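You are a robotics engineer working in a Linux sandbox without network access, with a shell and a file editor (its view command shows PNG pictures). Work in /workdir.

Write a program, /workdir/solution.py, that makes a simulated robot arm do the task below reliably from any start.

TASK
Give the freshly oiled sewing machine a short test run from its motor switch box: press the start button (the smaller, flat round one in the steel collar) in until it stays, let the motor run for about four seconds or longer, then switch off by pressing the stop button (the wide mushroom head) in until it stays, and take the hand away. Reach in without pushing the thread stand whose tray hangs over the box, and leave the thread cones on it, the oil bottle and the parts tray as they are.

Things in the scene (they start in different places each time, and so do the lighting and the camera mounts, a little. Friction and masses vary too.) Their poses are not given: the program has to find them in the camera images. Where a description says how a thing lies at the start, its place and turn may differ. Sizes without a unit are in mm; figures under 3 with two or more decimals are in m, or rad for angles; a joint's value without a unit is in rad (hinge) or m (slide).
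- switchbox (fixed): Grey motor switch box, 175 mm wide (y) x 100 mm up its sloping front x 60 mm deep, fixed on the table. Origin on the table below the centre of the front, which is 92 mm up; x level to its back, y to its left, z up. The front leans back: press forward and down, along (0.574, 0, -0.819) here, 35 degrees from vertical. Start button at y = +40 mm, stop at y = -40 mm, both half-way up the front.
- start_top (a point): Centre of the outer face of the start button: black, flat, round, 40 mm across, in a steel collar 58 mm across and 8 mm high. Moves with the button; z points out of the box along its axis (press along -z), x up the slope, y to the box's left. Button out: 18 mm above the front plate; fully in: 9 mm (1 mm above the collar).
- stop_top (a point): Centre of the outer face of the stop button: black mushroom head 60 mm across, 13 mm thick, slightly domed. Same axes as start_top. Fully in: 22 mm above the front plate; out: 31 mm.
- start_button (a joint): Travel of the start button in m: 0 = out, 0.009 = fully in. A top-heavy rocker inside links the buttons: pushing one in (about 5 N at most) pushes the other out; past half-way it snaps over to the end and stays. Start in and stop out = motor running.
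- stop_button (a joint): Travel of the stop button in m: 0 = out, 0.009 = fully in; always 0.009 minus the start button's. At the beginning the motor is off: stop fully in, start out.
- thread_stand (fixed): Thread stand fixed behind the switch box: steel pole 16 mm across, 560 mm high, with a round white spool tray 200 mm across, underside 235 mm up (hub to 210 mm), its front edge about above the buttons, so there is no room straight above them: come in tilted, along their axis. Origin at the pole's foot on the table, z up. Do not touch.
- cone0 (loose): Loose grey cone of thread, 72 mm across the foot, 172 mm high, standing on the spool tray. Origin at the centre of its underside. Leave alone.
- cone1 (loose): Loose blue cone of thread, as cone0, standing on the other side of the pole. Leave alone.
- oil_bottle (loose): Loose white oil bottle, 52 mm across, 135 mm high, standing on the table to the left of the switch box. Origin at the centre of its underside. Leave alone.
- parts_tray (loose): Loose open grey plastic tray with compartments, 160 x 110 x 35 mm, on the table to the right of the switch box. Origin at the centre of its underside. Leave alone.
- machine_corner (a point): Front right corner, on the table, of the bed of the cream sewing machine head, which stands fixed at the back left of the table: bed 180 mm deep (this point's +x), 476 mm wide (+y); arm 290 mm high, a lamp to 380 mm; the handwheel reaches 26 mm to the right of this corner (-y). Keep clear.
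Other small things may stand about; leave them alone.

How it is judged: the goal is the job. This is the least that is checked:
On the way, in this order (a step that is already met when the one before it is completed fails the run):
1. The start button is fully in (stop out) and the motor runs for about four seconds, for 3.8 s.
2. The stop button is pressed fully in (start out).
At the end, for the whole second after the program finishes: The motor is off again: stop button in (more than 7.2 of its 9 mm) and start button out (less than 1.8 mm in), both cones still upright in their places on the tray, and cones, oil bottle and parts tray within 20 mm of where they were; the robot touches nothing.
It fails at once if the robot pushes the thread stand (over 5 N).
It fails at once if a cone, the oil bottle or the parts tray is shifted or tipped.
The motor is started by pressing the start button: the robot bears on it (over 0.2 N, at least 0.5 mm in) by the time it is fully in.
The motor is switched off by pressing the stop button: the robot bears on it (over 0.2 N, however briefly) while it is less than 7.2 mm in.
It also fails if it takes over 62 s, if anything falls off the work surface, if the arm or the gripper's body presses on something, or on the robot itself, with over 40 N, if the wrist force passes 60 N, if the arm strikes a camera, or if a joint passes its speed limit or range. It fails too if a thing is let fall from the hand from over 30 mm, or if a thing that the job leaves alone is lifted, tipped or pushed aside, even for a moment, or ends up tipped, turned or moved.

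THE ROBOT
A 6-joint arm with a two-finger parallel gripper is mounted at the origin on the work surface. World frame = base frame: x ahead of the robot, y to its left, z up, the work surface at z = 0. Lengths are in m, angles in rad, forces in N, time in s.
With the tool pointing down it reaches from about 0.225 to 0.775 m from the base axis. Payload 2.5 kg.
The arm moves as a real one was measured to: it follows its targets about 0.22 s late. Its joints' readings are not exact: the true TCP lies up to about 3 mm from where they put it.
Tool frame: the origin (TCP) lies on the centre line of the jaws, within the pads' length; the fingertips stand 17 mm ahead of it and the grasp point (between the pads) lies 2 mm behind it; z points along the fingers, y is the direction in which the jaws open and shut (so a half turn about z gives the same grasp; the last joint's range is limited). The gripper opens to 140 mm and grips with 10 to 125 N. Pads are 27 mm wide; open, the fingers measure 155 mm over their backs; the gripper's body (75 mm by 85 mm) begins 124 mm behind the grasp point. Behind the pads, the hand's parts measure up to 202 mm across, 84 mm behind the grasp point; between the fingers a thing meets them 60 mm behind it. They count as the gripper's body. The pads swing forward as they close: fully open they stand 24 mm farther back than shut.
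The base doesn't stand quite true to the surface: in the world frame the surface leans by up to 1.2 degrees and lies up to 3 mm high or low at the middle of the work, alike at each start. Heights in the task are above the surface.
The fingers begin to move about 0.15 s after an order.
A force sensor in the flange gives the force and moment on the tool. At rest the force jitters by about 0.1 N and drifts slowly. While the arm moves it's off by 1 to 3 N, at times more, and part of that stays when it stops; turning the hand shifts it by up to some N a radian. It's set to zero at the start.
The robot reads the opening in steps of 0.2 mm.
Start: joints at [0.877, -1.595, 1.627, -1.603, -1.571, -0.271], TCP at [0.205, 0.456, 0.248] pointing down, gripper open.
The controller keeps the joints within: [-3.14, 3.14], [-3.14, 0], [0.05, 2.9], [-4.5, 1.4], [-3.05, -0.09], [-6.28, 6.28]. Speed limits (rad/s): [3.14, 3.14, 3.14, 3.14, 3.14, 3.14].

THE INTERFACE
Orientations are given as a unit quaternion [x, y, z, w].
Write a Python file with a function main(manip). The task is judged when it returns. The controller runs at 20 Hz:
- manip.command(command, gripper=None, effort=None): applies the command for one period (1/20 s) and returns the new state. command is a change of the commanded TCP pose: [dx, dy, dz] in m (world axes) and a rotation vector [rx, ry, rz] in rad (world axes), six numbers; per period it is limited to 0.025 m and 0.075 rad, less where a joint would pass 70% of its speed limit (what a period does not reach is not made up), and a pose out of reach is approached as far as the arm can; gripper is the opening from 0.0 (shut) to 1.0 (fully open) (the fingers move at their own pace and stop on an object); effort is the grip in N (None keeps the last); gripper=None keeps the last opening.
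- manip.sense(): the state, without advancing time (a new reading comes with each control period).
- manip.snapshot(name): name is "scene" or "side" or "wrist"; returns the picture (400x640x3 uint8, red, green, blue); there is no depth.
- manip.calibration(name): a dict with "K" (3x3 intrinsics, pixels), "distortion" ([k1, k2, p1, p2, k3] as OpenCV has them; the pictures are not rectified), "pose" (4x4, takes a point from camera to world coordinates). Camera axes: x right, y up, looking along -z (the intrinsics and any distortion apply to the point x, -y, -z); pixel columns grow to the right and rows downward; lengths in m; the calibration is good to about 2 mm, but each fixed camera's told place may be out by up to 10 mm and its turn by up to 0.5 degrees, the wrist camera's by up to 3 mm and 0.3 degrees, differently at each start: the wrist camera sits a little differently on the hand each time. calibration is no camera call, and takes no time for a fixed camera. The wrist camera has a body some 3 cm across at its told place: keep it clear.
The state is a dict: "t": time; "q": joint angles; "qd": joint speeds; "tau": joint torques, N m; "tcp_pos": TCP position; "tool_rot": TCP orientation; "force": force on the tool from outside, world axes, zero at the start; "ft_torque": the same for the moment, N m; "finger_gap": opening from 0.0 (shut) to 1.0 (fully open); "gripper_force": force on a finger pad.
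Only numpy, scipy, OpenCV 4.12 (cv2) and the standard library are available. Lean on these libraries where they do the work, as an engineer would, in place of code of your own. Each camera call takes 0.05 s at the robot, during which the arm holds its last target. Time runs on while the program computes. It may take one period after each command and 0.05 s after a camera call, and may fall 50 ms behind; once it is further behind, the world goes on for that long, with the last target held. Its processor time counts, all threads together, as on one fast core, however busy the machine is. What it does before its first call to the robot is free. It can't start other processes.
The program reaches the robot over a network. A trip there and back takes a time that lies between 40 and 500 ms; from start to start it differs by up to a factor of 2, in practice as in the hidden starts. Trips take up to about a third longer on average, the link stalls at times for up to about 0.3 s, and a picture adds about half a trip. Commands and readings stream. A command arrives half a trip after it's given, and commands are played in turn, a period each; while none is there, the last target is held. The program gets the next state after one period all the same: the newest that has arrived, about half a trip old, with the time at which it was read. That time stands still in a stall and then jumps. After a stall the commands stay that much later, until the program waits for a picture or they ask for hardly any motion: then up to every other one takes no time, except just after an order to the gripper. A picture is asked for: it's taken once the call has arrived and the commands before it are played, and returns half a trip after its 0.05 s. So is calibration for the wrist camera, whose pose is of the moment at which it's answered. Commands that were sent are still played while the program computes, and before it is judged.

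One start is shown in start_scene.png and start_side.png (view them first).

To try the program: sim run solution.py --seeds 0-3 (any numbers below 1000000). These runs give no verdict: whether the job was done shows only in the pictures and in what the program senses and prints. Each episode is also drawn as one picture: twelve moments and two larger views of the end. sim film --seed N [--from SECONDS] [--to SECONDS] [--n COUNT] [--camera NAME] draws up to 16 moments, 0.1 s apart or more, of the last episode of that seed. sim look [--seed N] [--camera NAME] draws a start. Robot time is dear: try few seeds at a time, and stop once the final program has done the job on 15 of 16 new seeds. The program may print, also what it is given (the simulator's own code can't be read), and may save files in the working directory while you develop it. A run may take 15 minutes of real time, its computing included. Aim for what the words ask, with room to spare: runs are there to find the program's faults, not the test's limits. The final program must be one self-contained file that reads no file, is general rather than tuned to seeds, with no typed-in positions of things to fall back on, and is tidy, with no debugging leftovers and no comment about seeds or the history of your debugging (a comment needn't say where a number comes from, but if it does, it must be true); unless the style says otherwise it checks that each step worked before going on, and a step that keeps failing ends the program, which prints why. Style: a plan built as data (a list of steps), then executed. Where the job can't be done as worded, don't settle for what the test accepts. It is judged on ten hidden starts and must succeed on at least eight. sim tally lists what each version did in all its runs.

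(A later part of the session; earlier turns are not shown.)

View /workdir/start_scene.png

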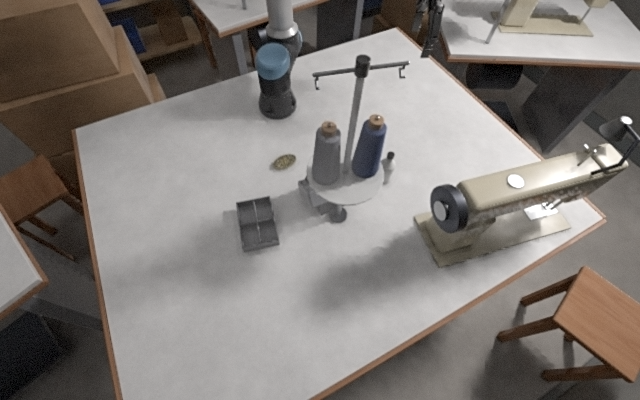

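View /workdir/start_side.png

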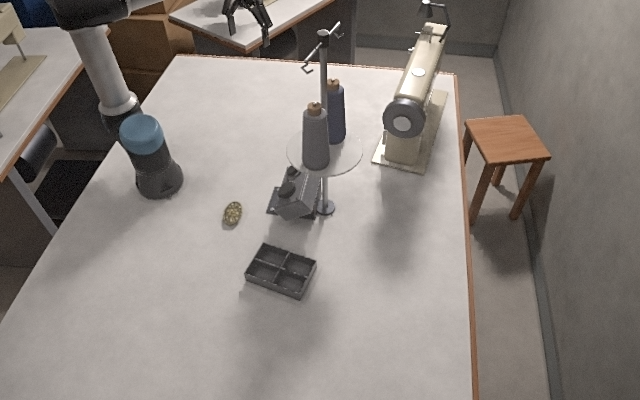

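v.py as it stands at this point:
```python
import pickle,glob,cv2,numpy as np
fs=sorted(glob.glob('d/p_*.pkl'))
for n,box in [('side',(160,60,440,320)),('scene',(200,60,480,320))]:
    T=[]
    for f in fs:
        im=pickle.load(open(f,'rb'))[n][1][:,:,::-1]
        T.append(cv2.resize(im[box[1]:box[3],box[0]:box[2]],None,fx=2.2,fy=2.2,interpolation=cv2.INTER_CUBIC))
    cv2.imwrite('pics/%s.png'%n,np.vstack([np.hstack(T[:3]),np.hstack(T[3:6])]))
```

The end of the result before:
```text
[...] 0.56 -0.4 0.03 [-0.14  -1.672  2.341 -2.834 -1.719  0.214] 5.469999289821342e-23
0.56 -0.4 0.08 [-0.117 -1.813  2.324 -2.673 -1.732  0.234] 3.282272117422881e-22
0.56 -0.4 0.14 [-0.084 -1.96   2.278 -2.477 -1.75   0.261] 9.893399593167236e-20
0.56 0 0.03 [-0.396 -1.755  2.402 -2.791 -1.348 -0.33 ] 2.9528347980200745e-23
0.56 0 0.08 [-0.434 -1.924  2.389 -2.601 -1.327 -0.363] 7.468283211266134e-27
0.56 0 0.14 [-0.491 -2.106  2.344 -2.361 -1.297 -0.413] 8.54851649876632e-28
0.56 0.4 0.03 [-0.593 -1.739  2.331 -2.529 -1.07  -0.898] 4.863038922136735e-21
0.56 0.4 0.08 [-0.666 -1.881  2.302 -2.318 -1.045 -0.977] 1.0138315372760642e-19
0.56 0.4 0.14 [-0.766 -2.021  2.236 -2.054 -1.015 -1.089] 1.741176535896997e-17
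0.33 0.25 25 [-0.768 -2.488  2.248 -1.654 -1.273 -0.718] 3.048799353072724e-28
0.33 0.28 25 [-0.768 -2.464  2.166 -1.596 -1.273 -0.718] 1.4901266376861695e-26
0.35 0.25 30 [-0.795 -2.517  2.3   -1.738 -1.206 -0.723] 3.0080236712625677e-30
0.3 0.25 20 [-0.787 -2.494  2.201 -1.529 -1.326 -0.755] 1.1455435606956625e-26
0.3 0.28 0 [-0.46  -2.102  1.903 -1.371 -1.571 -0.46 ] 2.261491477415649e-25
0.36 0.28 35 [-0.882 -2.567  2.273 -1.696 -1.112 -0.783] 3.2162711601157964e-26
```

```bash
cd /workdir; cat > probe2.py <<'E'
import numpy as np, cv2, pickle, time
from scipy.spatial.transform import Rotation as R
def onz(c,uv,z):
    n=cv2.undistortPoints(np.array(uv,float).reshape(-1,1,2),c['K'],c['distortion']).reshape(2)
    d=c['pose'][:3,:3]@[n[0],-n[1],-1]; o=c['pose'][:3,3]; return o+d*(z-o[2])/d[2]
def cone(c,im):
    h=cv2.cvtColor(cv2.GaussianBlur(im,(0,0),1.2),cv2.COLOR_RGB2HSV)
    m=cv2.inRange(h,(106,60,20),(128,255,255))
    N,l,st,ce=cv2.connectedComponentsWithStats(m); C=[]
    for i in range(1,N):
        p=onz(c,ce[i],0.32)
        if st[i,4]>60: C.append((st[i,4],p,h[l==i].mean(0)))
    print(C)
    return max([x for x in C if .35<np.hypot(*x[1][:2])<.9],key=lambda x:x[0])[1]
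def tool(yaw,tilt): return R.from_euler('ZYX',[yaw,-tilt,np.pi])
def main(m):
    np.set_printoptions(precision=3,suppress=True)
    s=m.sense(); P=[s['tcp_pos'].copy(),R.from_quat(s['tool_rot'])]
    c=m.calibration('scene'); im=m.snapshot('scene'); b=cone(c,im); print(b)
    def move(p,r,T):
        p0,r0=P; n=int(T*20); rv=(r*r0.inv()).as_rotvec()
        cy=lambda p:np.array([np.hypot(p[0],p[1]),np.arctan2(p[1],p[0]),p[2]])
        for i in range(1,n+1):
            u=i/n;u=u*u*(3-2*u); k=cy(p0)+(cy(p)-cy(p0))*u
            pp=np.array([k[0]*np.cos(k[1]),k[0]*np.sin(k[1]),k[2]]); rr=R.from_rotvec(rv*u)*r0
            m.command(np.r_[pp-P[0],(rr*P[1].inv()).as_rotvec()],gripper=0.); P[:]=pp,rr
    out=[]
    def look():
        for i in range(10): m.command(np.zeros(6))
        im=m.snapshot('wrist');c=m.calibration('wrist');s=m.command(np.zeros(6))
        print(s['t'],s['q'],s['tcp_pos']-P[0],(R.from_quat(s['tool_rot'])*P[1].inv()).as_rotvec(),s['force']);out.append((c,im,s))
    az=np.arctan2(b[1],b[0])-0.09; r=np.hypot(*b[:2])-.09
    pol=lambda r,a,z:np.array([r*np.cos(a),r*np.sin(a),z])
    move(pol(r-.15,az+.7,.26),tool(az+.7,.2),2)
    move(pol(r-.15,az,.25),tool(az,.45),2); look()
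    move(pol(r-.12,az,.18),tool(az,.5),1.5); look()
    pickle.dump((b,out,m.calibration('side'),m.snapshot('side')),open('d/w_%d.pkl'%(time.time()*1000),'wb'))
E
sim run probe2.py --seeds 0-5
cat > v.py <<'E'
import pickle,glob,cv2,numpy as np
fs=sorted(glob.glob('d/w_*.pkl'))
T=[[o[1][:,:,::-1] for o in pickle.load(open(f,'rb'))[1]] for f in fs]
cv2.imwrite('pics/w.png',np.vstack([np.hstack([t[k] for t in T[j:j+3]]) for j in(0,3) for k in (0,1)]))
E
python3 v.py
```

View /workdir/pics/w.png

```text
seed 0: ran (9.89 s)
  peaks (forces smoothed over 0.04 s; joint_speed as a share of its limit): {'wrist_N': 16.99, 'joint_speed': 0.66}
  printed:
    [(np.int32(137), array([-0.449, -0.438,  0.32 ]), array([117.613,  98.46 ,  76.511])), (np.int32(66), array([0.001, 0.377, 0.32 ]), array([113.788,  65.833,  40.409])), (np.int32(128), array([-0.156, -0.403,  0.32 ]), array([122.945,  69.148,  49.102]))]
    [-0.449 -0.438  0.32 ]
    5.475 [-1.028 -3.079  1.98  -0.546 -1.995  0.668] [ 0.236  0.35  -0.001] [0.249 0.183 0.677] [ -1.013 -18.87    2.016]
    8.075 [-0.786 -3.139  2.171 -0.55  -2.035  0.941] [0.231 0.338 0.01 ] [0.29  0.194 0.66 ] [  0.066 -17.897   2.262]
seed 1: ran (9.28 s)
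  peaks (forces smoothed over 0.04 s; joint_speed as a share of its limit): {'wrist_N': 0.6, 'joint_speed': 0.21}
  printed:
    [(np.int32(441), array([-0.153, -0.396,  0.32 ]), array([113.683, 126.449,  67.02 ])), (np.int32(1116), array([ 0.596, -0.067,  0.32 ]), array([111.073,  92.118,  97.918]))]
    [ 0.596 -0.067  0.32 ]
    5.2 [-0.865 -2.388  2.247 -1.794 -1.3   -0.612] [0. 0. 0.] [-0.  0.  0.] [-9.352  1.306 -1.575]
    7.6333 [-0.814 -2.32   2.443 -2.115 -1.292 -0.552] [-0.  0.  0.] [0. 0. 0.] [-9.913  0.866 -1.624]
seed 2: ran (9.51 s)
  peaks (forces smoothed over 0.04 s; joint_speed as a share of its limit): {'wrist_N': 0.59, 'joint_speed': 0.2}
  printed:
    [(np.int32(399), array([-0.18 , -0.388,  0.32 ]), array([116.556, 116.689,  32.772])), (np.int32(1150), array([ 0.617, -0.054,  0.32 ]), array([112.288, 115.744,  52.25 ]))]
    [ 0.617 -0.054  0.32 ]
    5.325 [-0.777 -2.313  2.234 -1.871 -1.323 -0.551] [ 0. -0.  0.] [-0.  0.  0.] [-2.281 -1.129 -0.027]
    7.85 [-0.736 -2.232  2.421 -2.194 -1.314 -0.501] [0. 0. 0.] [ 0.  0. -0.] [-3.556 -0.911  0.073]
seed 3: ran (9.32 s)
  peaks (forces smoothed over 0.04 s; joint_speed as a share of its limit): {'wrist_N': 0.64, 'joint_speed': 0.24}
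  printed:
    [(np.int32(88), array([0.05 , 0.341, 0.32 ]), array([112.352, 100.148,  32.216])), (np.int32(248), array([-0.139, -0.392,  0.32 ]), array([119.948, 106.23 ,  36.024])), (np.int32(1024), array([ 0.557, -0.087,  0.32 ]), array([112.588, 100.812,  53.524]))]
    [ 0.557 -0.087  0.32 ]
    5.1917 [-1.073 -2.534  2.256 -1.609 -1.245 -0.775] [0. 0. 0.] [-0.  0.  0.] [-0.051 -1.784  0.318]
    7.6917 [-0.991 -2.497  2.468 -1.924 -1.239 -0.681] [-0.  0.  0.] [0. 0. 0.] [-0.351 -2.897  0.347]
seed 4: ran (9.17 s)
  peaks (forces smoothed over 0.04 s; joint_speed as a share of its limit): {'wrist_N': 1.18, 'joint_speed': 0.65}
  printed:
    [(np.int32(272), array([-0.471, -0.435,  0.32 ]), array([113.592, 128.982,  66.574])), (np.int32(159), array([0.143, 0.989, 0.32 ]), array([111.138,  89.396,  75.767])), (np.int32(284), array([0.001, 0.387, 0.32 ]), array([111.032,  92.06 ,  30.155])), (np.int32(125), array([-0.134, -0.396,  0.32 ]), array([120.928,  80.624,  34.152]))]
    [0.001 0.387 0.32 ]
    5.1417 [ 0.176 -2.819  2.133 -0.99  -1.227 -1.225] [-0.025  0.1    0.001] [-0.089  0.026 -0.056] [ 1.153 -1.321 -1.409]
    7.6083 [-0.292 -3.065  2.221 -0.647 -1.169 -1.728] [-0.025  0.1    0.001] [-0.088  0.029 -0.055] [ 1.55  -1.418 -1.321]
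seed 5: ran (9.29 s)
  peaks (forces smoothed over 0.04 s; joint_speed as a share of its limit): {'wrist_N': 0.58, 'joint_speed': 0.19}
  printed:
    [(np.int32(113), array([-0.416, -0.443,  0.32 ]), array([114.752, 116.92 ,  83.248])), (np.int32(171), array([0.04 , 0.352, 0.32 ]), array([112.105, 102.415,  31.632])), (np.int32(350), array([-0.151, -0.402,  0.32 ]), array([115.283, 128.494,  50.526])), (np.int32(1140), array([ 0.681, -0.113,  0.32 ]), array([112.732,  97.989,  73.621]))]
    [ 0.681 -0.113  0.32 ]
    5.2 [-0.703 -2.074  2.153 -2.06  -1.381 -0.41 ] [ 0.  0. -0.] [0. 0. 0.] [ 1.223 -0.617  0.53 ]
    7.65 [-0.68  -1.966  2.312 -2.378 -1.371 -0.38 ] [0. 0. 0.] [ 0. -0. -0.] [ 0.457 -1.236  0.485]
seed 0 drawn, picture: /workdir/pics/film_12_0.png
seed 1 drawn, picture: /workdir/pics/film_12_1.png
seed 2 drawn, picture: /workdir/pics/film_12_2.png
seed 3 drawn, picture: /workdir/pics/film_12_3.png
seed 4 drawn, picture: /workdir/pics/film_12_4.png
seed 5 drawn, picture: /workdir/pics/film_12_5.png
6 run
```

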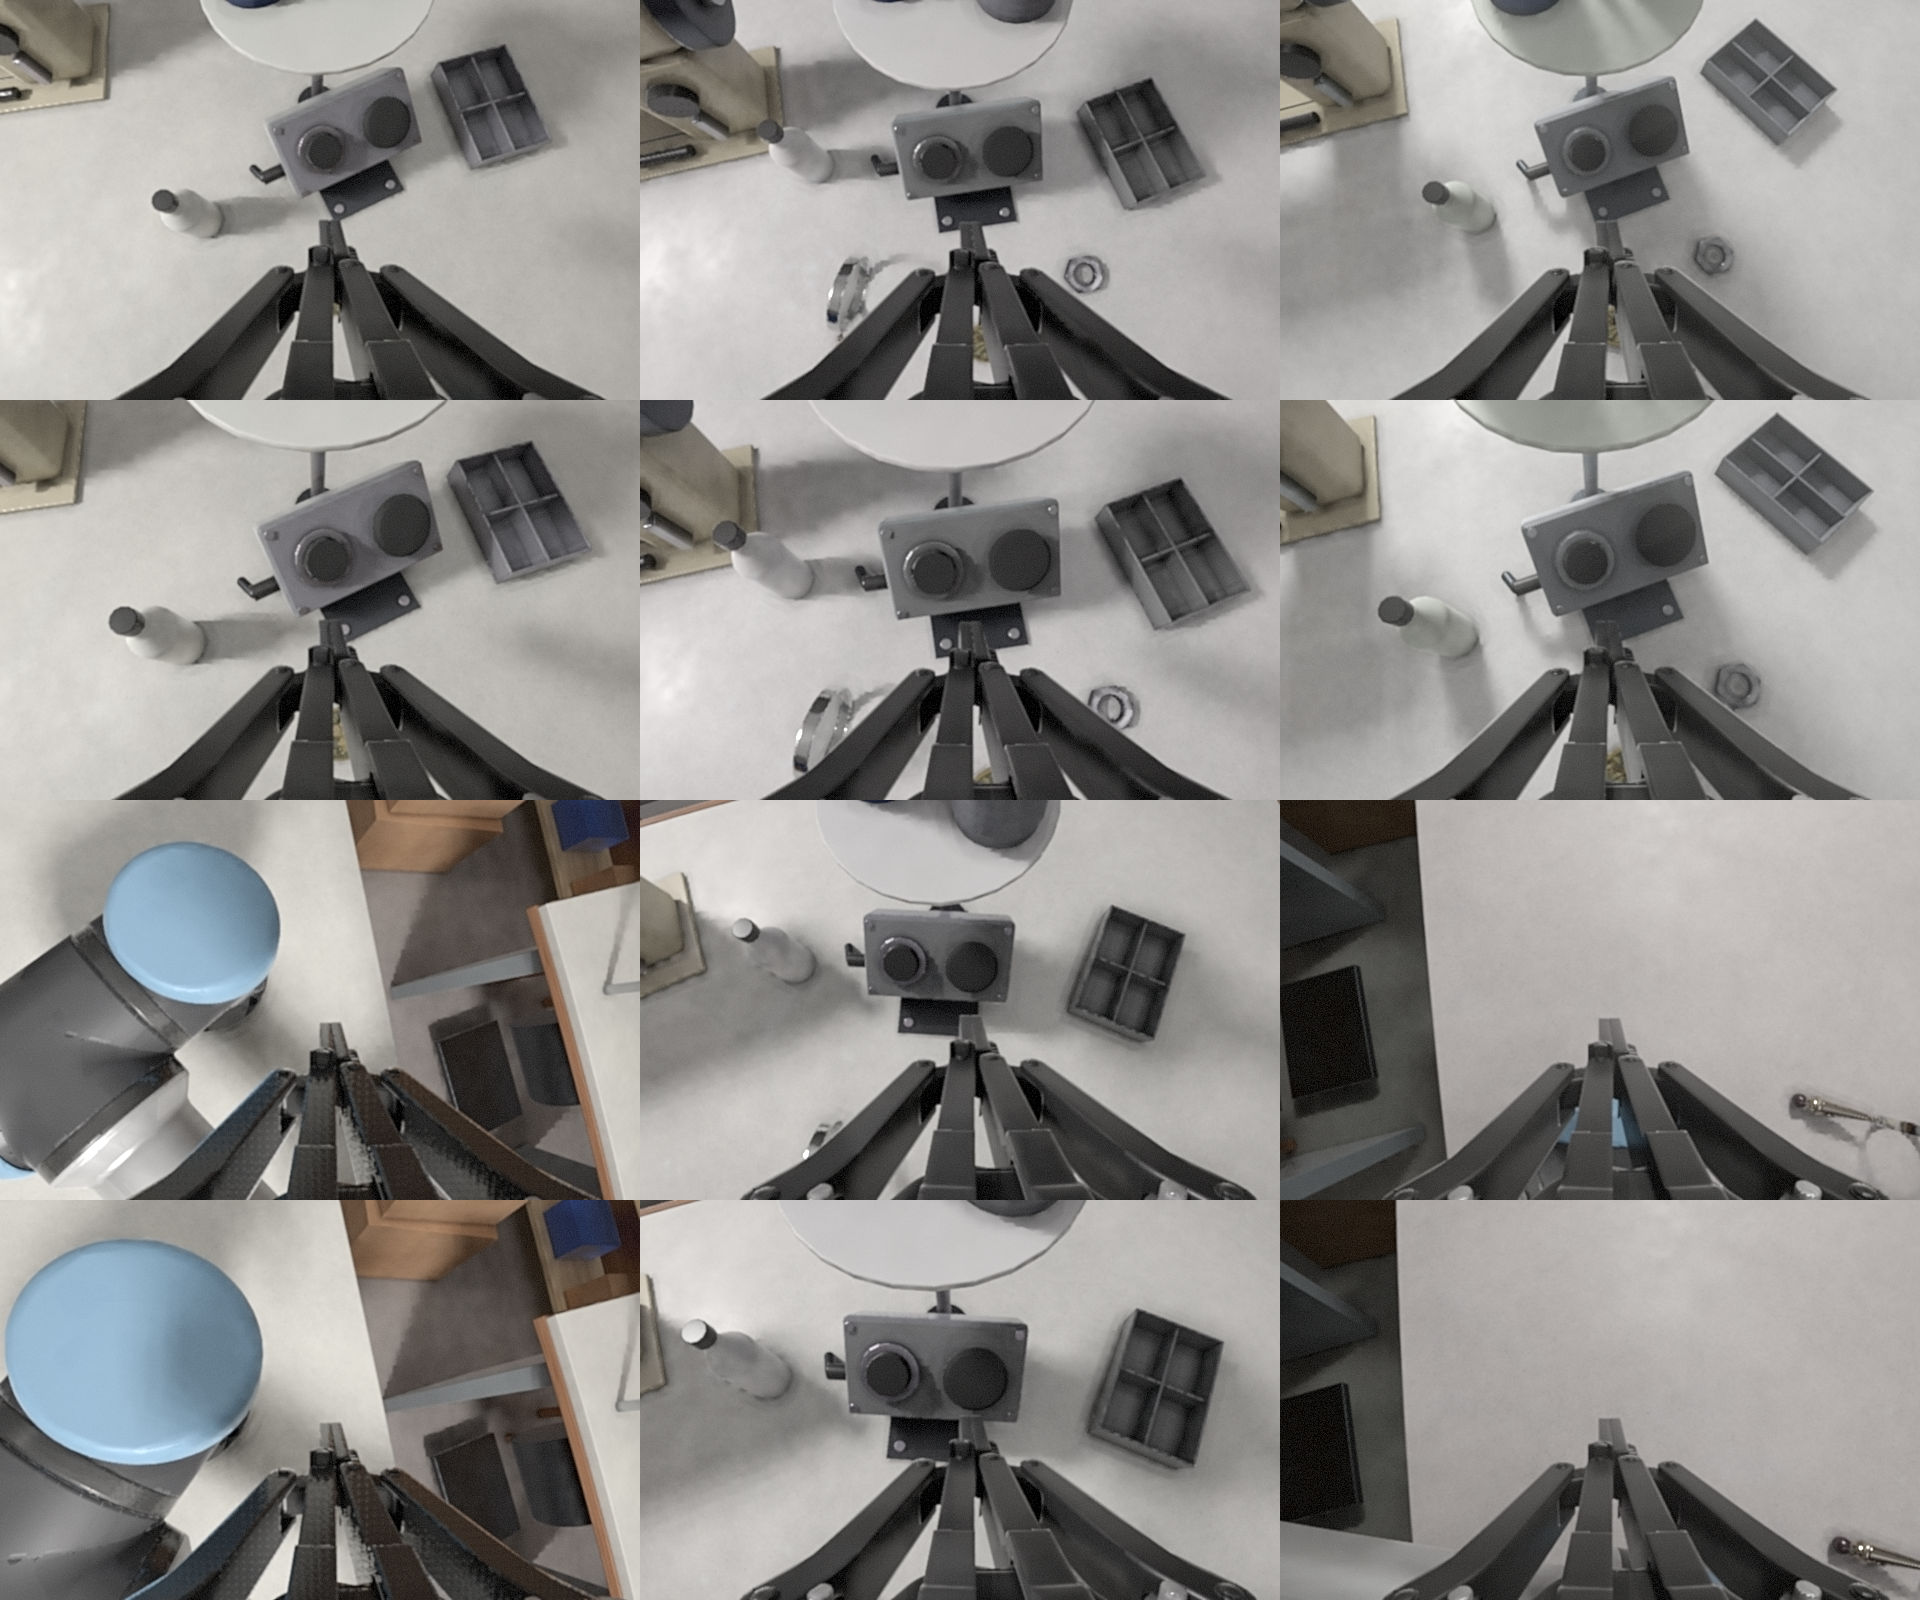

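```bash
cd /workdir; cat > v.py <<'E'
import pickle,glob,cv2,numpy as np
fs=sorted(glob.glob('d/w_*.pkl'))
T=[pickle.load(open(f,'rb'))[1][1][1][:,:,::-1] for f in fs]
T=[cv2.resize(cv2.convertScaleAbs(T[i][50:260,200:460],alpha=1.7),None,fx=3.5,fy=3.5,interpolation=cv2.INTER_CUBIC) for i in(0,1,2,4)]
cv2.imwrite('pics/w.png',np.vstack([np.hstack(T[:2]),np.hstack(T[2:])]))
E
python3 v.py
cat > c.py <<'E'
import pickle,glob,cv2,numpy as np,time
np.set_printoptions(precision=3,suppress=True)
def proj(c,P):
    p=(P-c['pose'][:3,3])@c['pose'][:3,:3]; n=np.stack([p[...,0],-p[...,1]],-1)/-p[...,2:]
    n=n*(1+c['distortion'][0]*(n*n).sum(-1,keepdims=True)); return n*np.diag(c['K'])[:2]+c['K'][:2,2]
def samp(im,uv): return cv2.remap(im,uv.astype(np.float32),None,cv2.INTER_LINEAR)
T=[]
for f in sorted(glob.glob('d/p_*.pkl')):
    D=pickle.load(open(f,'rb'));t=time.time()
    g=np.mgrid[-.2:.9:.008,-.8:.8:.008].reshape(2,-1).T
    g=g[(np.hypot(*g.T)>.3)&(np.hypot(*g.T)<.9)]
    P=np.zeros((len(g),6,3));P[...,:2]=g[:,None];P[...,2]=np.linspace(.26,.37,6)
    S=[];row=[]
    for n in('scene','side'):
        c,im=D[n];im=cv2.GaussianBlur(im.astype(np.float32),(0,0),1.5)
        im*=128/np.percentile(im[::4,::4].reshape(-1,3),75,axis=0).astype(np.float32)
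        b=(im[...,2]-np.maximum(im[...,0],im[...,1]))/(im.sum(2)+30)
        row.append(np.clip(b*1500,0,255).astype(np.uint8)[::1,::1])
        b=cv2.GaussianBlur(np.clip(b,0,.15),(0,0),4)
        S.append(samp(b,proj(c,P)).mean(1))
    s=np.sqrt(S[0]*S[1]);i=s.argmax();far=np.hypot(*(g-g[i]).T)>.1
    print(g[i],s[i],S[0][i],S[1][i],s[far].max(),time.time()-t);T.append(np.vstack(row))
cv2.imwrite('pics/b.png',np.vstack([np.hstack(T[:3]),np.hstack(T[3:])]))
E
python3 c.py
```

View /workdir/pics/w.png

View /workdir/pics/b.png

```text
[ 0.6   -0.064] 0.065311305 0.10067219 0.042370856 0.016856467 0.12854313850402832
[ 0.568 -0.088] 0.102903984 0.1140398 0.092855565 0.018390717 0.09165048599243164
[ 0.624 -0.056] 0.123851724 0.12673938 0.121029854 0.021620847 0.09139776229858398
[ 0.544 -0.072] 0.05300676 0.040348772 0.06963575 0.017122788 0.08114933967590332
[ 0.616 -0.176] 0.037891928 0.04208709 0.03411493 0.010151194 0.0974740982055664
[ 0.672 -0.12 ] 0.12351525 0.119109176 0.12808432 0.022046715 0.0775911808013916
```

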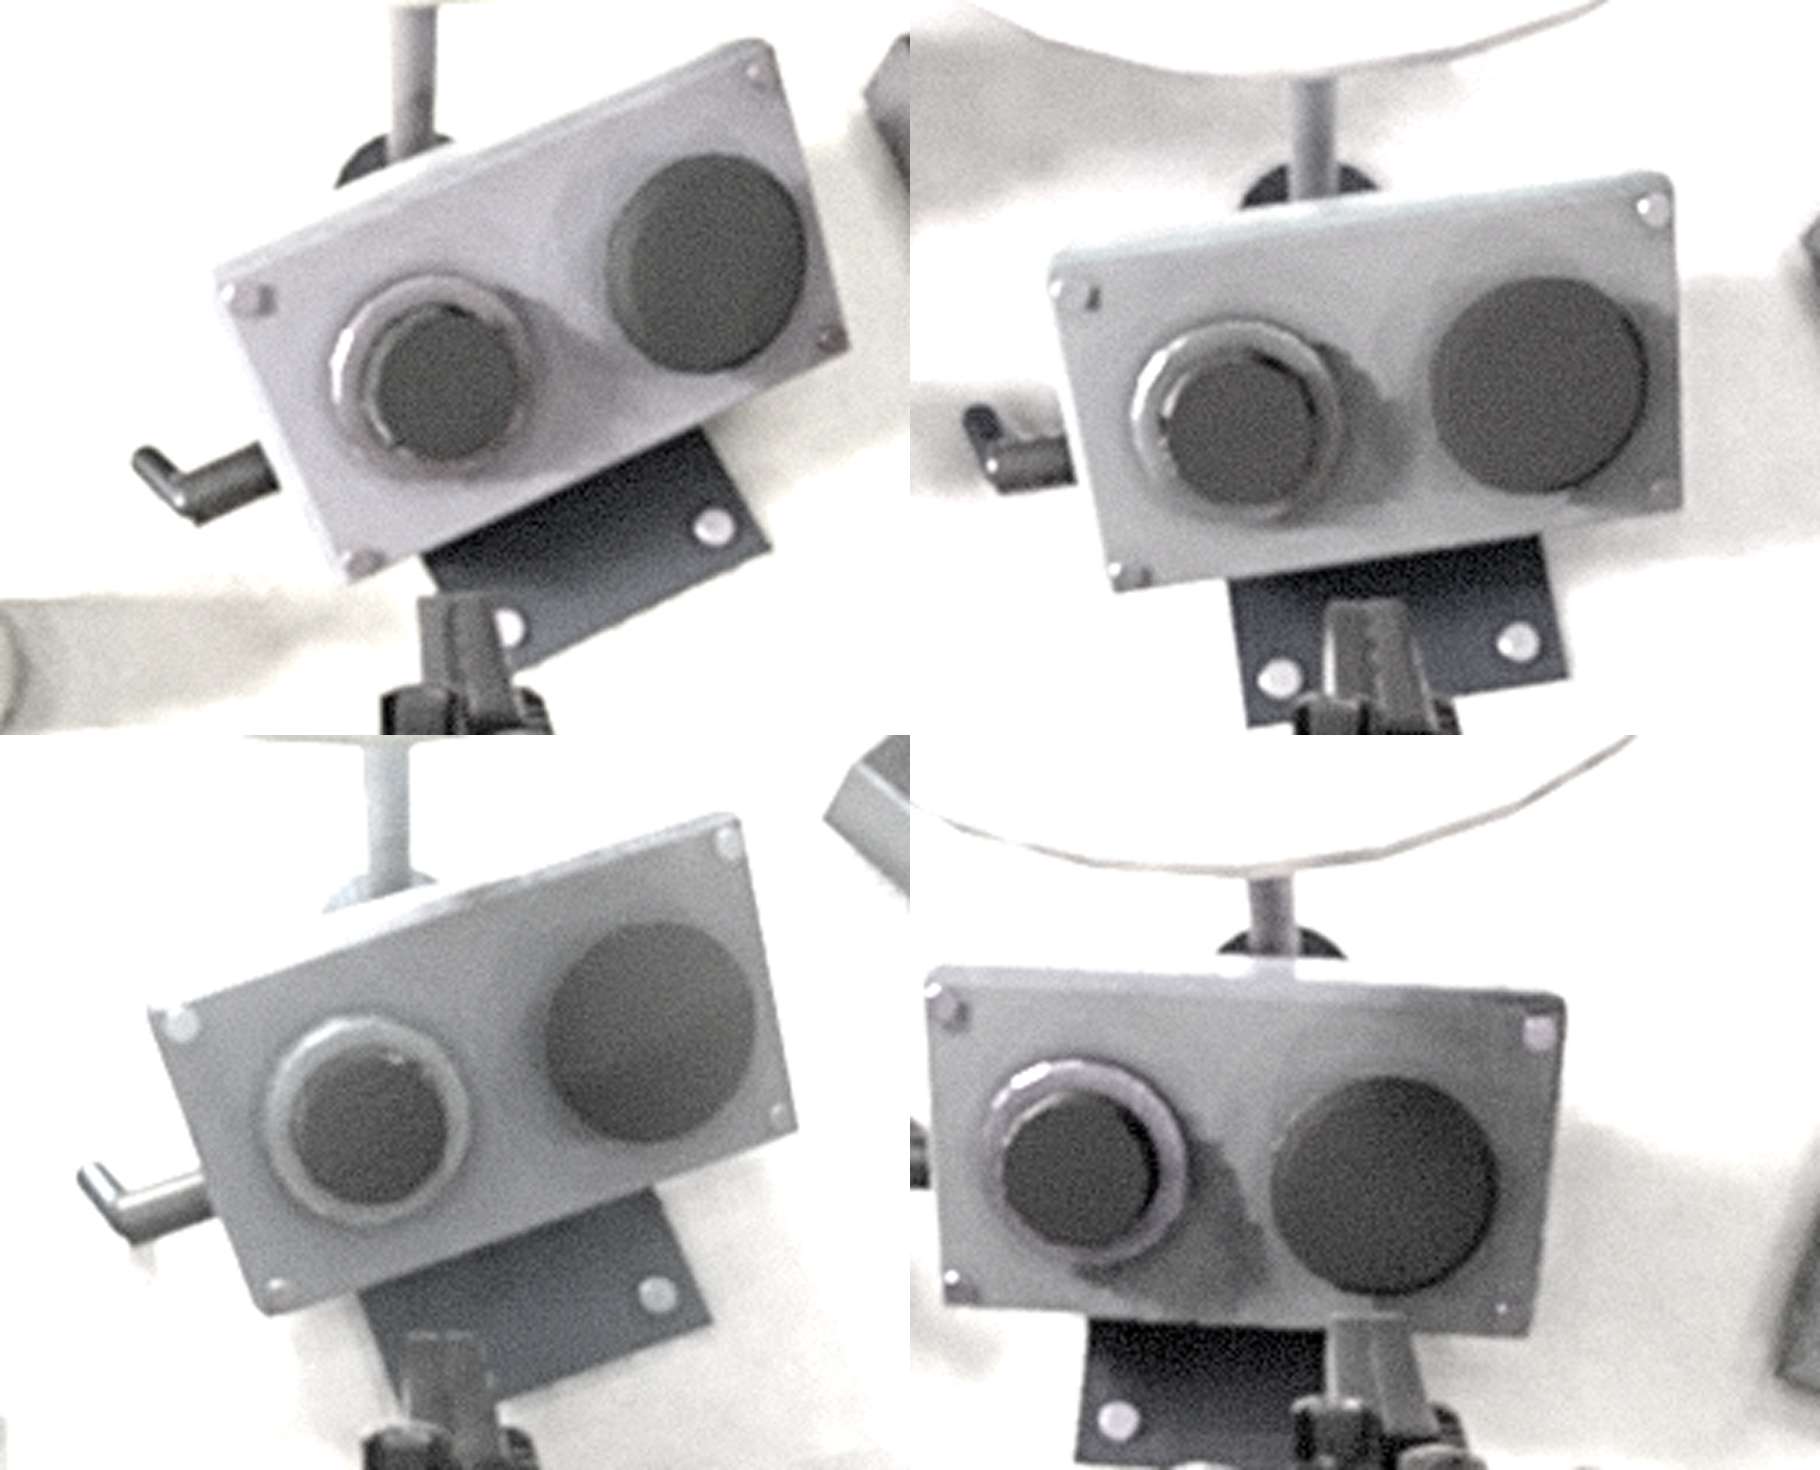

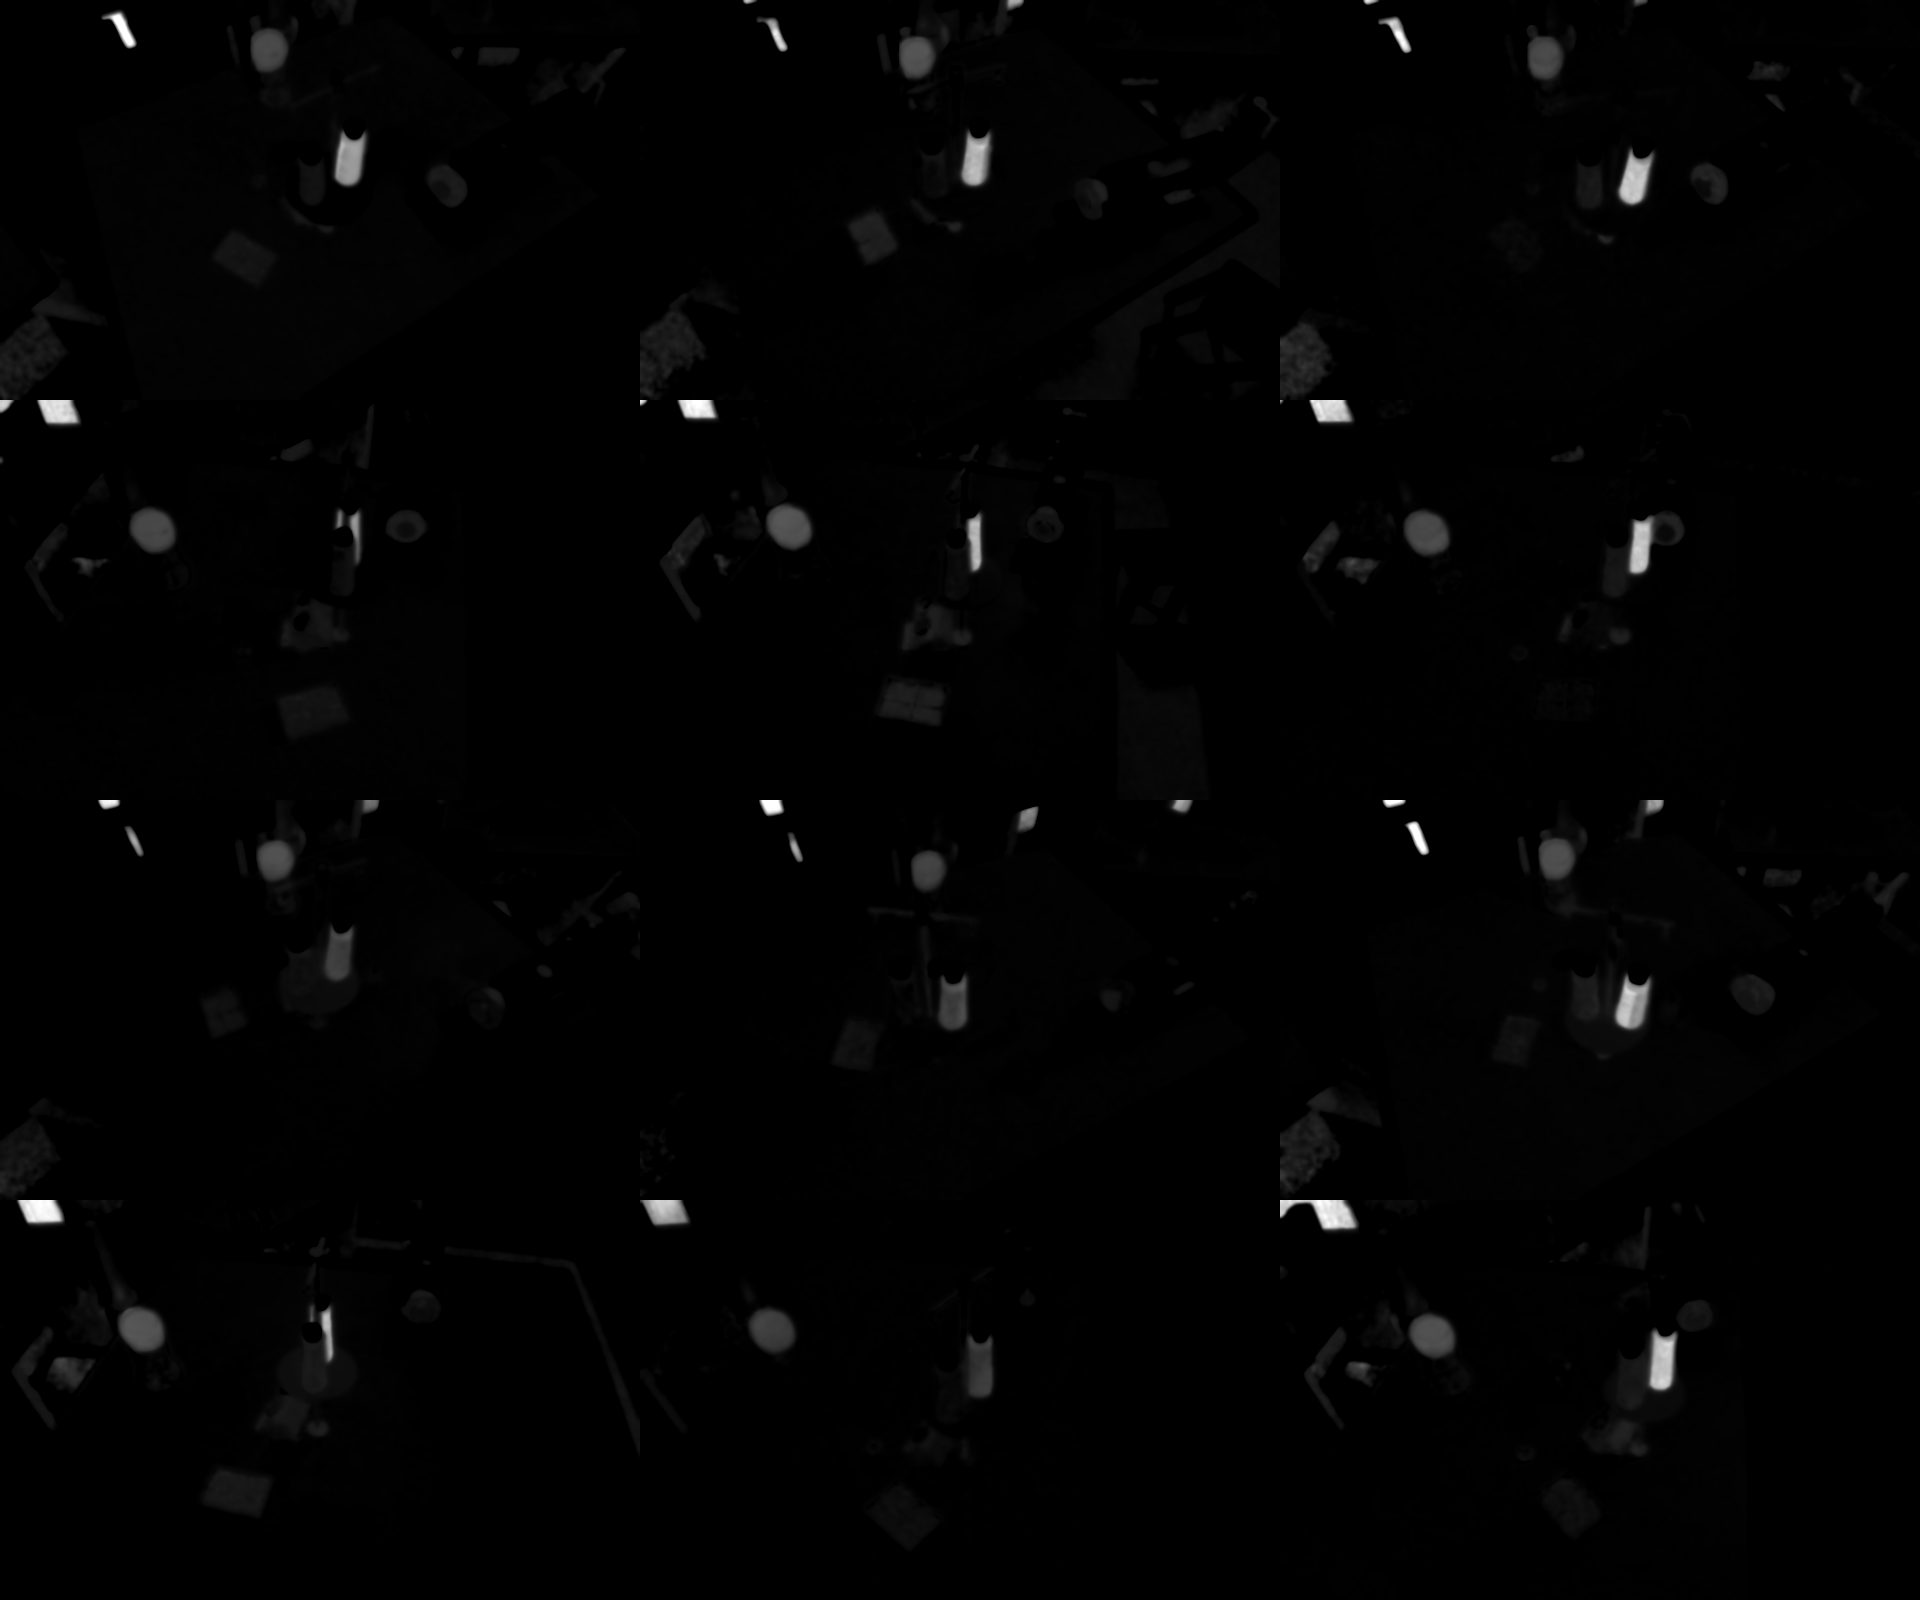

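```bash
cd /workdir; cat > vis.py <<'E'
from collections import namedtuple

import cv2
import numpy as np
from scipy.optimize import least_squares
from scipy.spatial.transform import Rotation

# The switch box. Its "front frame" sits at the centre of the front plate:
# x up the slope, y to the box's left, z out of the box.
SLOPE = np.radians(35)
FRONT_HEIGHT = 0.092
PLATE_HALF = (0.050, 0.0875)
STROKE = 0.009
COLLAR_RADIUS, COLLAR_HEIGHT = 0.029, 0.008
Button = namedtuple("Button", "name y radius out_height")
START = Button("start", 0.040, 0.020, 0.018)
STOP = Button("stop", -0.040, 0.030, 0.031)
STOP_RIM = (0.003, 0.013)            # the mushroom's rim, below the top of its dome
CONE_BODY = (0.26, 0.37)             # heights of the wound part of a cone on the tray

View = namedtuple("View", "image calibration")
Box = namedtuple("Box", "x y z yaw travel")   # front's centre, heading, start button's travel


class StepFailed(Exception):
    """A step did not have its intended result."""


# ---------------------------------------------------------------- vision

def project(calibration, points):
    """Pixels of world points (..., 3); vectorised for the large search grids."""
    pose, K = calibration["pose"], calibration["K"]
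    k1, k2, _, _, k3 = calibration["distortion"]
    local = (points - pose[:3, 3]) @ pose[:3, :3]
    flat = local[..., :2] * [1, -1] / np.maximum(-local[..., 2:], 1e-3)
    r2 = np.minimum((flat ** 2).sum(-1, keepdims=True), 2.0)
    return flat * (1 + r2 * (k1 + r2 * (k2 + r2 * k3))) * np.diag(K)[:2] + K[:2, 2]


def sample(picture, pixels, outside=cv2.BORDER_REPLICATE):
    """Values of a one-channel picture at an (n, m, 2) array of pixels."""
    return cv2.remap(picture, pixels.astype(np.float32), None, cv2.INTER_LINEAR, borderMode=outside)


def log_grey(image, blur):
    grey = cv2.cvtColor(image, cv2.COLOR_RGB2GRAY).astype(np.float32)
    return np.log(cv2.GaussianBlur(grey, (0, 0), blur) + 10)


def blueness(image):
    rgb = cv2.GaussianBlur(image.astype(np.float32), (0, 0), 1.5)
    rgb *= 128 / np.percentile(rgb[::4, ::4], 75, axis=(0, 1))     # the table is white
    blue = (rgb[..., 2] - rgb[..., :2].max(axis=2)) / (rgb.sum(axis=2) + 30)
    return cv2.GaussianBlur(np.clip(blue, 0, 0.15), (0, 0), 4)


def find_blue_cone(views):
    """The place (x, y) within the arm's reach where every view shows a blue cone."""
    places = np.mgrid[-0.9:0.9:0.01, -0.9:0.9:0.01].reshape(2, -1).T
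    reach = np.hypot(*places.T)
    places = places[(reach > 0.35) & (reach < 0.9)]
    axes = np.zeros((len(places), 6, 3))
    axes[..., :2], axes[..., 2] = places[:, None], np.linspace(*CONE_BODY, 6)
    score = np.prod([sample(blueness(v.image), project(v.calibration, axes),
                            cv2.BORDER_CONSTANT).mean(axis=1) for v in views], axis=0)
    best = places[score.argmax()]
    rival = score[np.hypot(*(places - best).T) > 0.15].max()
    if score.max() <= 1.5 * rival:
        raise StepFailed("the blue cone does not stand out in the fixed cameras")
    return best


def front_axes(yaw):
    return Rotation.from_euler("ZY", [yaw, -SLOPE]).as_matrix()


def outline(box, eye):
    """Edges of the box as seen from `eye`, in the front frame.

    Returns points, their outward normals, and whether each is known to be darker inside.
    """
    eye = (eye - box[:3]) @ front_axes(box.yaw)
    parts = []

    def cylinder(y, radius, low, high, count, dark):
        angle = np.linspace(0, 2 * np.pi, count, endpoint=False)
        normals = np.c_[np.cos(angle), np.sin(angle), np.zeros(count)]
        points = [0, y, 0] + radius * normals
        side_shows = ((eye - points) * normals).sum(axis=1) > 0
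        points[:, 2] = np.where(side_shows, low, high)
        parts.append((points, normals, np.full(count, dark)))

    def line(first, last, normal, count, dark):
        parts.append((np.linspace(first, last, count), np.tile(normal, (count, 1)), np.full(count, dark)))

    stop_top = STOP.out_height - STROKE + box.travel
    cylinder(STOP.y, STOP.radius, stop_top - STOP_RIM[1], stop_top - STOP_RIM[0], 48, True)
    cylinder(START.y, START.radius, COLLAR_HEIGHT, START.out_height - box.travel, 32, True)
    cylinder(START.y, COLLAR_RADIUS, 0, COLLAR_HEIGHT, 32, False)
    up, left = PLATE_HALF
    for y in (left, -left):
        line([-0.8 * up, y, 0], [0.8 * up, y, 0], [0, np.sign(y), 0], 20, True)
    line([-up, -0.9 * left, 0], [-up, 0.9 * left, 0], [-1, 0, 0], 32, False)
    return [np.concatenate(column) for column in zip(*parts)]


def search_box(view, centre, heading):
    """Grid search around a rough place for the pose whose outline shows most contrast."""
    picture = log_grey(view.image, 1.5)
    places = np.mgrid[-0.1:0.1:0.004, -0.1:0.1:0.004, 0:1].reshape(3, -1).T + [*centre, FRONT_HEIGHT]
    found = []
    for yaw in heading + np.radians(np.arange(-55, 56, 5)):
        points, normals, dark = outline(Box(*centre, FRONT_HEIGHT, yaw, 0), view.calibration["pose"][:3, 3])
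        points, normals = points[dark][::3], normals[dark][::3]
        outer, inner = (sample(picture, project(view.calibration, places[:, None] +
                                                (points + gap * normals) @ front_axes(yaw).T))
                        for gap in (0.004, -0.004))
        score = np.clip(outer - inner, -0.25, 0.25).mean(axis=1)
        found.append((score.max(), Box(*places[score.argmax()], yaw, 0.0)))
    return max(found)[1]


def find_edges(view, box, span):
    """Pixels of the strongest edge within `span` px across the outline, and its normals there."""
    points, normals, dark = outline(box, view.calibration["pose"][:3, 3])
    pixels, ahead = (project(view.calibration, p @ front_axes(box.yaw).T + box[:3])
                     for p in (points, points + 0.001 * normals))
    across = (ahead - pixels) / np.linalg.norm(ahead - pixels, axis=1, keepdims=True)
    offsets = np.arange(-span, span + 0.1, 0.25)
    lines = pixels[:, None] + offsets[:, None] * across[:, None]
    picture = log_grey(view.image, 0.8)
    rise = sample(picture, lines + 0.75 * across[:, None]) - sample(picture, lines - 0.75 * across[:, None])
    rise = np.where(dark[:, None], rise, np.abs(rise))
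    peak = rise.argmax(axis=1)
    seen = (rise.max(axis=1) > 0.04) & (peak > 0) & (peak < len(offsets) - 1)
    return lines[np.arange(len(lines)), peak], across, seen


def fit_box(view, box, spans=(6, 4, 3, 3)):
    """Refines pose and button travel; returns them and the share of the outline that fits."""
    eye = view.calibration["pose"][:3, 3]
    for span in spans:
        pixels, across, seen = find_edges(view, box, span)

        def misfit(values):
            trial = Box(*values)
            points = outline(trial, eye)[0] @ front_axes(trial.yaw).T + trial[:3]
            return ((project(view.calibration, points) - pixels) * across).sum(axis=1)[seen]

        if seen.mean() < 0.3:
            return box, 0.0
        fit = least_squares(misfit, box, loss="cauchy", f_scale=0.7,
                            x_scale=[1, 1, 1, 10, 1], max_nfev=15)
        box = Box(*fit.x)
    return box, (np.abs(fit.fun) < 1.2).sum() / len(seen)
E
cat > t.py <<'E'
import pickle,glob,time
from vis import *
np.set_printoptions(precision=4,suppress=True)
for f in sorted(glob.glob('d/p_*.pkl')):
    D=pickle.load(open(f,'rb'));print(find_blue_cone([View(D[n][1],D[n][0]) for n in('scene','side')]))
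fs=sorted(glob.glob('d/w_*.pkl'));T=[]
for i in (0,1,2,4):
    b,out,_,_=pickle.load(open(fs[i],'rb'))
    az=np.arctan2(b[1],b[0])-0.09; r=np.hypot(*b[:2])-.09
    for c,im,s in out:
        v=View(im,c);t=time.time();B=search_box(v,r*np.array([np.cos(az),np.sin(az)]),az);t1=time.time();B2,q=fit_box(v,B)
        print(np.array(B),np.array(B2),q,t1-t,time.time()-t1, 'cone in box',(b-B2[:3])@Rotation.from_euler('z',B2.yaw).as_matrix())
    I=cv2.resize(cv2.convertScaleAbs(im[:,:,::-1],alpha=1.5),None,fx=3.5,fy=3.5,interpolation=cv2.INTER_CUBIC)
    for p in project(c,outline(B2,c['pose'][:3,3])[0]@front_axes(B2.yaw).T+B2[:3]): cv2.circle(I,tuple(((p+.5)*3.5).astype(int)),2,(0,0,255),-1)
    T.append(I[175:910,700:1610])
cv2.imwrite('pics/w.png',np.vstack([np.hstack(T[:2]),np.hstack(T[2:])]))
E
python3 t.py
```

View /workdir/pics/w.png

```text
[ 0.6  -0.06]
[ 0.56 -0.08]
[ 0.63 -0.06]
[ 0.55 -0.08]
[ 0.61 -0.18]
[ 0.67 -0.12]
[ 0.448  -0.147   0.092   0.2786  0.    ] [ 0.4544 -0.15    0.0754  0.2238  0.0029] 0.7010869565217391 1.1993188858032227 0.27767252922058105 cone in box [0.1144 0.0385 0.2446]
[ 0.448  -0.147   0.092   0.2786  0.    ] [ 0.4539 -0.1501  0.0787  0.2226  0.0024] 0.7445652173913043 1.1938300132751465 0.2669079303741455 cone in box [0.1148 0.0386 0.2413]
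[ 0.4935 -0.0977  0.092  -0.0033  0.    ] [ 0.4986 -0.1004  0.0745 -0.0126  0.0031] 0.7228260869565217 1.2451133728027344 0.25789809226989746 cone in box [0.1183 0.0475 0.2455]
[ 0.4935 -0.0977  0.092  -0.0033  0.    ] [ 0.498  -0.1002  0.0771  0.0014  0.0029] 0.7282608695652174 1.193793773651123 0.33385729789733887 cone in box [0.1195 0.0456 0.2429]
[ 0.4837 -0.1144  0.092   0.147   0.    ] [ 0.4915 -0.1172  0.0806  0.1643  0.0043] 0.7065217391304348 1.1842615604400635 0.3351304531097412 cone in box [0.1116 0.0323 0.2394]
[ 0.4837 -0.1144  0.092   0.147   0.    ] [ 0.4913 -0.1171  0.083   0.1602  0.0038] 0.6902173913043478 1.197138786315918 0.3284945487976074 cone in box [0.1116 0.0326 0.237 ]
[ 0.5533 -0.1147  0.092  -0.341   0.    ] [ 0.5571 -0.1127  0.0772 -0.3064  0.0001] 0.6630434782608695 1.249575138092041 0.29921960830688477 cone in box [0.1183 0.0377 0.2428]
[ 0.5533 -0.1147  0.092  -0.2537  0.    ] [ 0.557  -0.1125  0.0794 -0.3065  0.0002] 0.6086956521739131 1.2329745292663574 0.38837504386901855 cone in box [0.1185 0.0374 0.2406]
```

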